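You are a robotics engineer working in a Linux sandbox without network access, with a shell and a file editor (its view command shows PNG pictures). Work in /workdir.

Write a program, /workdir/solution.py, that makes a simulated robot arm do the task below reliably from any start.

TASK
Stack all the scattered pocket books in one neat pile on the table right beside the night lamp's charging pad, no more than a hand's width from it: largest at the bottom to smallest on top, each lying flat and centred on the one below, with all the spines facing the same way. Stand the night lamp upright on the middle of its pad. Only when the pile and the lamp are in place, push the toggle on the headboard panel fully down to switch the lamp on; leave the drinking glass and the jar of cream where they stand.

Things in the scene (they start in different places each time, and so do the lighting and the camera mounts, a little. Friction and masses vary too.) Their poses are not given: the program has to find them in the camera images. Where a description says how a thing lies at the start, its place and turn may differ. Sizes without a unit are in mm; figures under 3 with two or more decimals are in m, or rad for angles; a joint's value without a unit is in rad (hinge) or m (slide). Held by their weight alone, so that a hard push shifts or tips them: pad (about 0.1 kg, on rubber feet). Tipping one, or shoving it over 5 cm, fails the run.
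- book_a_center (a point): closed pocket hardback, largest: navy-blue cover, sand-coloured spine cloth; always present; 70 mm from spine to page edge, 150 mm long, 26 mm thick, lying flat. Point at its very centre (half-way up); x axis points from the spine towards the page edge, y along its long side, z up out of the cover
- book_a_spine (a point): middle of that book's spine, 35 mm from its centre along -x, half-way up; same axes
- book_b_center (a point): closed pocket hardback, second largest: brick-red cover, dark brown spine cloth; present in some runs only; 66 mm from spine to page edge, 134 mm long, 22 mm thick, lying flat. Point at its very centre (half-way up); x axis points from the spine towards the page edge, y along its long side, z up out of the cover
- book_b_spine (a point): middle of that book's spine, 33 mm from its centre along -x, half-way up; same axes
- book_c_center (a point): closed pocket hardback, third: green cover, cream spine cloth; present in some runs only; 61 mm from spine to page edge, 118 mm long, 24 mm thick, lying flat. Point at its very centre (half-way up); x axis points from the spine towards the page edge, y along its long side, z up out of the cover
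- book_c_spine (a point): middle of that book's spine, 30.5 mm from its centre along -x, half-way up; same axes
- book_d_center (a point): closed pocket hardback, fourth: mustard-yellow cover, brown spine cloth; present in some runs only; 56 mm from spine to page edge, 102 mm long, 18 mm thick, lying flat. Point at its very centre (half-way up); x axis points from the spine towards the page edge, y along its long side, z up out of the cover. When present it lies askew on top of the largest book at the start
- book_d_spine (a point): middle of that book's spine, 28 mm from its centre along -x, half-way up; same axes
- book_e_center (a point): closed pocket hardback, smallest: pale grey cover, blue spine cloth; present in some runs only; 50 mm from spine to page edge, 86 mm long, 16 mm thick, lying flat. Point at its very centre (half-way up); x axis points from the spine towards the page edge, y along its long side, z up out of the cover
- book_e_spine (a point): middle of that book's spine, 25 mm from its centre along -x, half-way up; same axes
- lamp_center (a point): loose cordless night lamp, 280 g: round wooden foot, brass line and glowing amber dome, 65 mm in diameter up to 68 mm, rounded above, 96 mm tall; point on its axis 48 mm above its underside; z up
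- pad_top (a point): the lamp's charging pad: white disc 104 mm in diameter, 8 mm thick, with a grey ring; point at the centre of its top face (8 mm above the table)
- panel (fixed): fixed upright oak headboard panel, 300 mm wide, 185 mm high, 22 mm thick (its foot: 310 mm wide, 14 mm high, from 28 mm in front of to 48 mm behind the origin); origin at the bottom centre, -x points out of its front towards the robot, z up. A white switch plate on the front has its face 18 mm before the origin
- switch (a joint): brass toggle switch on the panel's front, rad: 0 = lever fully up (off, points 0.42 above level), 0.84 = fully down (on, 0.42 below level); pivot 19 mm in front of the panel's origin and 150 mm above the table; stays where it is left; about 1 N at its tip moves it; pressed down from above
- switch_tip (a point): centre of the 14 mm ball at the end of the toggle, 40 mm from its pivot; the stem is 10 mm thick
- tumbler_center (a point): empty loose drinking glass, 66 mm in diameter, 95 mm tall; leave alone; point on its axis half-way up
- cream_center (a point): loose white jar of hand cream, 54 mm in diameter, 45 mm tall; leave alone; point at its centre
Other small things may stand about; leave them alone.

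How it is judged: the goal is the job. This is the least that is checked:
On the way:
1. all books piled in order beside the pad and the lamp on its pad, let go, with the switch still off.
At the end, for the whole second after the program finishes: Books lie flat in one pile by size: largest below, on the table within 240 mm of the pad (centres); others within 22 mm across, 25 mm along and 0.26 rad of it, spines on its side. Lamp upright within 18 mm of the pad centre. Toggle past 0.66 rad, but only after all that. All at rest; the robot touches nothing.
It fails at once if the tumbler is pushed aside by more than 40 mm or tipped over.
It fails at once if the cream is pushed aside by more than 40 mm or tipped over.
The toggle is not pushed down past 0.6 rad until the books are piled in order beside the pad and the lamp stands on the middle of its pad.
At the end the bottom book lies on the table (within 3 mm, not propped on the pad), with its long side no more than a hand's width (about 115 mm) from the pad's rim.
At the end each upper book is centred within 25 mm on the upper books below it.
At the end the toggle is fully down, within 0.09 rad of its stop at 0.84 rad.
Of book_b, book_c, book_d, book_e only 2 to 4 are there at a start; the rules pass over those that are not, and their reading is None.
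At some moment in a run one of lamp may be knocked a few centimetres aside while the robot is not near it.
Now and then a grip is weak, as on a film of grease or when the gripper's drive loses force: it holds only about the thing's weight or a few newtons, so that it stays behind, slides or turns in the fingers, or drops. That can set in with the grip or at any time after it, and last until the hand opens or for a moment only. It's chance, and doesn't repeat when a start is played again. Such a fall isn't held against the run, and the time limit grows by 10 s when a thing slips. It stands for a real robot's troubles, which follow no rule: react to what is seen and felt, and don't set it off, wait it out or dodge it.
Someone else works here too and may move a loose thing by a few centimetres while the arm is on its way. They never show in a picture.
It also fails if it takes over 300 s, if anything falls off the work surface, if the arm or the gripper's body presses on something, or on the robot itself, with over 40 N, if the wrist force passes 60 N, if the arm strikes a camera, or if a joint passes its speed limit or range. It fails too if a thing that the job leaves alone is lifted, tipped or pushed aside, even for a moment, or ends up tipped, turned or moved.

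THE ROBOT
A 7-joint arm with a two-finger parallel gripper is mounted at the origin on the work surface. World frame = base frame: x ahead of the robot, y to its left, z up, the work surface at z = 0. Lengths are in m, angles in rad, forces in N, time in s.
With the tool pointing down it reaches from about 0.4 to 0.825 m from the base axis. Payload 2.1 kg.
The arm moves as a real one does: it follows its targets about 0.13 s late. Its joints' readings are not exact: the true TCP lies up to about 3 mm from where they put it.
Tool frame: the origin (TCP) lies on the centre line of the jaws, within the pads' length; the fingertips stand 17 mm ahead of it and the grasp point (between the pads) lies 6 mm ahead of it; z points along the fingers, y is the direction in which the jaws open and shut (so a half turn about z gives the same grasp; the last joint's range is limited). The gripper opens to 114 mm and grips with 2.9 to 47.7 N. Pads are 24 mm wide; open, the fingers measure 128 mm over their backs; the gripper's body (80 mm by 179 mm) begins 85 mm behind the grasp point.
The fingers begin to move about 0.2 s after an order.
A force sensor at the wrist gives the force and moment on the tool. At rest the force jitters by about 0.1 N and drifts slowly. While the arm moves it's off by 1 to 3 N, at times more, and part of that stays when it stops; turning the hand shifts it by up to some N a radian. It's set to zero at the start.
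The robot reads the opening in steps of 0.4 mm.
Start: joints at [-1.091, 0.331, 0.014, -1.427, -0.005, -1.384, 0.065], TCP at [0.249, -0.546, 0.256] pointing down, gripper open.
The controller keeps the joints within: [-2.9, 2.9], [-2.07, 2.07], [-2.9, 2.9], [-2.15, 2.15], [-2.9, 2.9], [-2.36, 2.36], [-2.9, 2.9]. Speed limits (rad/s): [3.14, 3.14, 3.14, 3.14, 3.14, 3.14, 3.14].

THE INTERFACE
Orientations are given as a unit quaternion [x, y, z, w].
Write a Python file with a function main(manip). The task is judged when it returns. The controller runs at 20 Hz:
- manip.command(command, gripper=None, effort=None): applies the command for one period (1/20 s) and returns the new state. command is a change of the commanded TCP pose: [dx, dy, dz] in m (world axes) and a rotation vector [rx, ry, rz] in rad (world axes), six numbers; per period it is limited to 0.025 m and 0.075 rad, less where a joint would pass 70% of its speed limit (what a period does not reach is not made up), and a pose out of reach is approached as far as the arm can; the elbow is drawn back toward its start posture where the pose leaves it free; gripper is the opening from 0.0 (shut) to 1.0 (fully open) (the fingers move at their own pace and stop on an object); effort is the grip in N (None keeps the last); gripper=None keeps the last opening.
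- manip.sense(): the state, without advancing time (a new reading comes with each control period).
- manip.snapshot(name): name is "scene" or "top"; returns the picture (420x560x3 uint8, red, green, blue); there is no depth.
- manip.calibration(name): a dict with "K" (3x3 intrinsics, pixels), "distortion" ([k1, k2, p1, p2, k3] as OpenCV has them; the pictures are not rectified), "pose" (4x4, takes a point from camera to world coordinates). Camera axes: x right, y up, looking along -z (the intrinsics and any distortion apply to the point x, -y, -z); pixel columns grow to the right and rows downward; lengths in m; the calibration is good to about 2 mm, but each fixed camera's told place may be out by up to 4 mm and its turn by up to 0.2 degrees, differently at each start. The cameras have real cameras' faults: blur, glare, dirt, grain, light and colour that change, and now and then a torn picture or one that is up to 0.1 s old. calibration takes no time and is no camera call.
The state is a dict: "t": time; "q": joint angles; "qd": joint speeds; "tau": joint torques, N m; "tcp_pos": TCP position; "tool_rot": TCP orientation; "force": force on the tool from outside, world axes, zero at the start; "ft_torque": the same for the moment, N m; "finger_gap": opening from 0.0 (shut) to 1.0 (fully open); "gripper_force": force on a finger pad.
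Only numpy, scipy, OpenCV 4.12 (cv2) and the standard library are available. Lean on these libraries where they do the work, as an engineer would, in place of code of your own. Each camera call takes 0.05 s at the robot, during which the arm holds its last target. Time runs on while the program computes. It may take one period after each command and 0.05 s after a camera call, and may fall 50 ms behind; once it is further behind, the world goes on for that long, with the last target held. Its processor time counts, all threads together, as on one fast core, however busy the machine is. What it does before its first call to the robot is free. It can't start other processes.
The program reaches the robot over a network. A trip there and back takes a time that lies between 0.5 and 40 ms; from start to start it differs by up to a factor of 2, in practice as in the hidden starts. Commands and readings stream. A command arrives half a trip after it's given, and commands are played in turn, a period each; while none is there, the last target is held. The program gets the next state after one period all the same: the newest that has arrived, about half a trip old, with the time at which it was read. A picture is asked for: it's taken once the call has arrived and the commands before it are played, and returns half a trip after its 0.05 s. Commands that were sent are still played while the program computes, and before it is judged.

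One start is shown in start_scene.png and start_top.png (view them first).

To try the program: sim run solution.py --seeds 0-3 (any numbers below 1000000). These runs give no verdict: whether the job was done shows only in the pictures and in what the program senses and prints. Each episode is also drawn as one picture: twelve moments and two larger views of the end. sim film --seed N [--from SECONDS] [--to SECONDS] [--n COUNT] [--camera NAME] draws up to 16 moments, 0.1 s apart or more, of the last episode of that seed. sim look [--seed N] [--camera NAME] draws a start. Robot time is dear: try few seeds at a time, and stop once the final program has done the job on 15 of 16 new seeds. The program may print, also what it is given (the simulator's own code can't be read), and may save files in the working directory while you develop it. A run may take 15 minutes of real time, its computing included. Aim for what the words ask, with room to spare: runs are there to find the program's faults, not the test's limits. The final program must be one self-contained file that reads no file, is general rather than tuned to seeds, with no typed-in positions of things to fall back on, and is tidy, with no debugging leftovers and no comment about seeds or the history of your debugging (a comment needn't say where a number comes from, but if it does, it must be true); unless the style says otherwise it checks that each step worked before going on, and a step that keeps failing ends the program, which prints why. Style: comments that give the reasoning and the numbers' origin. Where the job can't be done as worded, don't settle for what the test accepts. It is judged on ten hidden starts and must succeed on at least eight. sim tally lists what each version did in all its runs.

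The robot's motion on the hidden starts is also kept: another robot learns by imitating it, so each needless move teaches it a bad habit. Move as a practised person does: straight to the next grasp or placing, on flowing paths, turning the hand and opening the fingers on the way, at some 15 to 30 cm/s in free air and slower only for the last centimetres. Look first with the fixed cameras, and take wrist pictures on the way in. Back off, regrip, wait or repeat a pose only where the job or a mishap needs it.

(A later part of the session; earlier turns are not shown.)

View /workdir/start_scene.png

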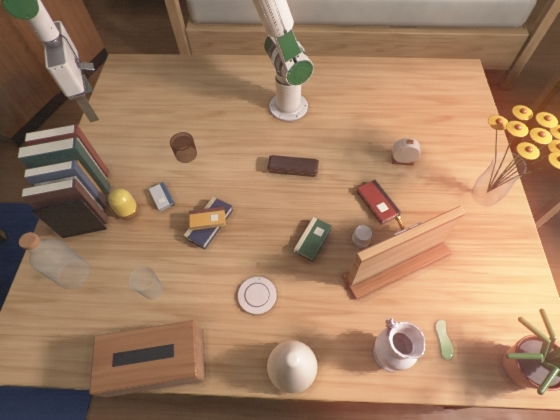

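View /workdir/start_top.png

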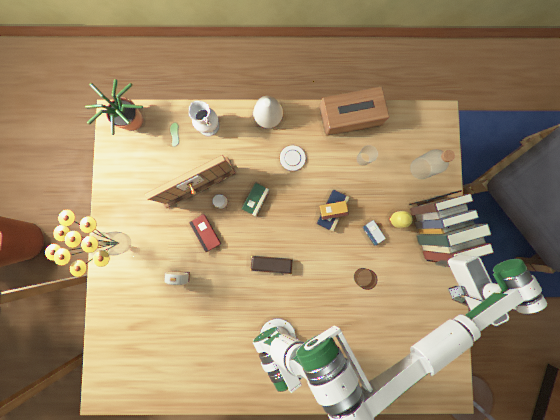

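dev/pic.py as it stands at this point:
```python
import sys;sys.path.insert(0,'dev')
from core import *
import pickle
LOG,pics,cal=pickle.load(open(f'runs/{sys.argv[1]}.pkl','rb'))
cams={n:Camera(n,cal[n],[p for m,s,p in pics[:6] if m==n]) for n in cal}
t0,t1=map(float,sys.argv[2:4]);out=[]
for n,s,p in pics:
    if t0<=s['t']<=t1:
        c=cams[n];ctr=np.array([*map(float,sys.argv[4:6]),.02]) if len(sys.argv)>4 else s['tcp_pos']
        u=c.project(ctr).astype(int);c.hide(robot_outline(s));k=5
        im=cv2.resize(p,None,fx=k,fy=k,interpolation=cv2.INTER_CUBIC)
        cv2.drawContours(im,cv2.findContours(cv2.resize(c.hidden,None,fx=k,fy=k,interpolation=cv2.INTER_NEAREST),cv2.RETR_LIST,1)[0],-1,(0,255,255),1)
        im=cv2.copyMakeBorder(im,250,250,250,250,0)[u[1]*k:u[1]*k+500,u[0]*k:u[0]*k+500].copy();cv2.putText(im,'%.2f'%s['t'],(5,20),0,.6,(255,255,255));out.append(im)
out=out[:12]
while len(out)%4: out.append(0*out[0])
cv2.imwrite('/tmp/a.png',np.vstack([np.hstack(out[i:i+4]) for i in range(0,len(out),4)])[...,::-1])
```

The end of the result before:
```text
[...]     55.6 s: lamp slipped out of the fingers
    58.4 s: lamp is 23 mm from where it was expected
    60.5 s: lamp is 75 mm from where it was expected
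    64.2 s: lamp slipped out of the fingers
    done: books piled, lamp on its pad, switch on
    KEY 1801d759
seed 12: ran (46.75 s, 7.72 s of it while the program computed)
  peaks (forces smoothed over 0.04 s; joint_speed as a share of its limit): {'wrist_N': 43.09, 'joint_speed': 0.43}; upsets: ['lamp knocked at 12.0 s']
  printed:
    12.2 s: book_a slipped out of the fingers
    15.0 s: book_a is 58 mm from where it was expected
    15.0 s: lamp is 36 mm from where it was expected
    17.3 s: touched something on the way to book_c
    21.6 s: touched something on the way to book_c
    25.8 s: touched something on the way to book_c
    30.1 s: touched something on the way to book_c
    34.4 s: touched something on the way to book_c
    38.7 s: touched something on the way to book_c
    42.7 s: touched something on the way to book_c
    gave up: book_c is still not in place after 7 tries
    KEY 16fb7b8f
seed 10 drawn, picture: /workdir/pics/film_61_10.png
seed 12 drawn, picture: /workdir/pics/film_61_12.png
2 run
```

```bash
cd /workdir; python3 dev/an.py 1801d759 55 80 | grep -E "reloc|plan|flown .'|lamp" | cut -c1-130;python3 dev/an.py 16fb7b8f 12 22 | grep -E "reloc|plan|flown .'" | cut -c1-130; python3 dev/pic.py 16fb7b8f 14 20 .55 .17; cp /tmp/a.png /tmp/b.png;  python3 dev/pic.py 1801d759 56 72 .52 -.25
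```

View /tmp/b.png

View /tmp/a.png

```text
55.58 flown ['dropped']
57.03 relocate lamp 2 d [0. 0. 0.] z 0.000 q 0.00 sh 0.05
58.88 relocate lamp 2 d [-22.3  -6.2   0. ] z 0.000 q 0.70 sh 1.00
58.88 doubt lamp 2 d [0.1 0.3 0. ] z 0.000 q 0.70 sh 1.00
58.98 plan lamp 1.6 {'pitch': 0.0, 'shift': 0.0, 'gap': 0.091} (np.float64(0.0), 'pad')
60.41 doubt lamp 1 d [ 9.8 20.   0. ] z 0.000 q -0.15 sh 1.00
60.78 relocate lamp 2 d [32.9 67.   0. ] z 0.000 q 0.69 sh 1.00
60.78 flown ['doubt']
60.78 plan lamp 1.1 {'pitch': 0.0, 'shift': 0.0, 'gap': 0.091} (np.float64(0.0), 'pad')
61.62 doubt lamp 1 d [-0.4  0.   0. ] z 0.000 q 0.62 sh 1.00
63.19 doubt lamp 2 d [-0.2 -0.8  0. ] z 0.000 q 0.79 sh 0.31
64.16 flown ['dropped']
66.05 relocate lamp 2 d [-1.9 -1.6  0. ] z 0.000 q 0.67 sh 0.86
66.05 doubt lamp 2 d [-0.3 -0.4  0. ] z 0.000 q 0.67 sh 0.85
66.12 plan lamp 1.0 {'pitch': 0.0, 'shift': 0.0, 'gap': 0.091} (np.float64(0.0), 'pad')
66.51 doubt lamp 1 d [0.2 0.  0. ] z 0.000 q 0.70 sh 0.82
68.08 doubt lamp 2 d [-1.3  0.7  0. ] z 0.000 q 0.79 sh 0.33
73.77 doubt lamp 2 d [-0.4 -1.2  0. ] z 0.008 q 0.79 sh 1.00
75.34 doubt lamp 2 d [ 0.1 -0.2  0. ] z 0.008 q 0.79 sh 1.00
12.16 flown ['dropped']
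13.98 relocate book_a 2 d [-276.9  -90.4  -82.7] z 0.000 q 0.41 sh 0.56
15.30 relocate book_a 2 d [-56.5 -11.3 -26.7] z 0.000 q 0.56 sh 0.73
15.66 relocate lamp 2 d [20.5 29.9  0. ] z 0.000 q 0.65 sh 1.00
15.72 plan book_a 11.5 {'pitch': 0.0, 'shift': -0.03, 'gap': 0.096} (np.float64(9.049662989068318), 'book_c')
15.91 plan book_c 13.7 {'pitch': 0.0, 'shift': -0.015, 'gap': 0.087} (np.float64(11.914653677190481), 'book_a')
17.29 flown ['contact']
18.02 relocate book_c 2 d [-0.1 -0.   0. ] z 0.000 q 0.69 sh 0.97
18.02 relocate book_d 2 d [0. 0. 0.] z 0.000 q 0.00 sh 0.00
18.18 relocate book_d 2 d [0. 0. 0.] z 0.000 q 0.00 sh 0.00
19.48 relocate book_d 2 d [ 0. -0. -0.] z 0.000 q 0.78 sh 1.00
19.54 relocate pad 2 d [ 0.1 -0.1  0. ] z 0.000 q 0.96 sh 1.00
19.54 relocate book_e 2 d [-0.2  0.3  0.4] z 0.000 q 0.94 sh 1.00
19.63 relocate book_b 2 d [0.1 0.  0.1] z 0.000 q 0.85 sh 1.00
19.63 relocate cream 2 d [ 0.5 -0.1  0. ] z 0.000 q 0.76 sh 1.00
19.77 relocate book_a 2 d [-0.1 -0.4  0.6] z 0.000 q 0.57 sh 0.72
19.91 relocate lamp 2 d [-0.1  0.   0. ] z 0.000 q 0.64 sh 1.00
19.96 relocate tumbler 2 d [0.3 0.1 0. ] z 0.000 q 0.61 sh 1.00
20.02 plan book_a 10.9 {'pitch': 0.0, 'shift': -0.03, 'gap': 0.096} (np.float64(8.440924841887206), 'book_c')
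20.21 plan book_c 13.3 {'pitch': 0.0, 'shift': -0.015, 'gap': 0.087} (np.float64(11.446256031056102), 'book_a')
21.63 flown ['contact']
```

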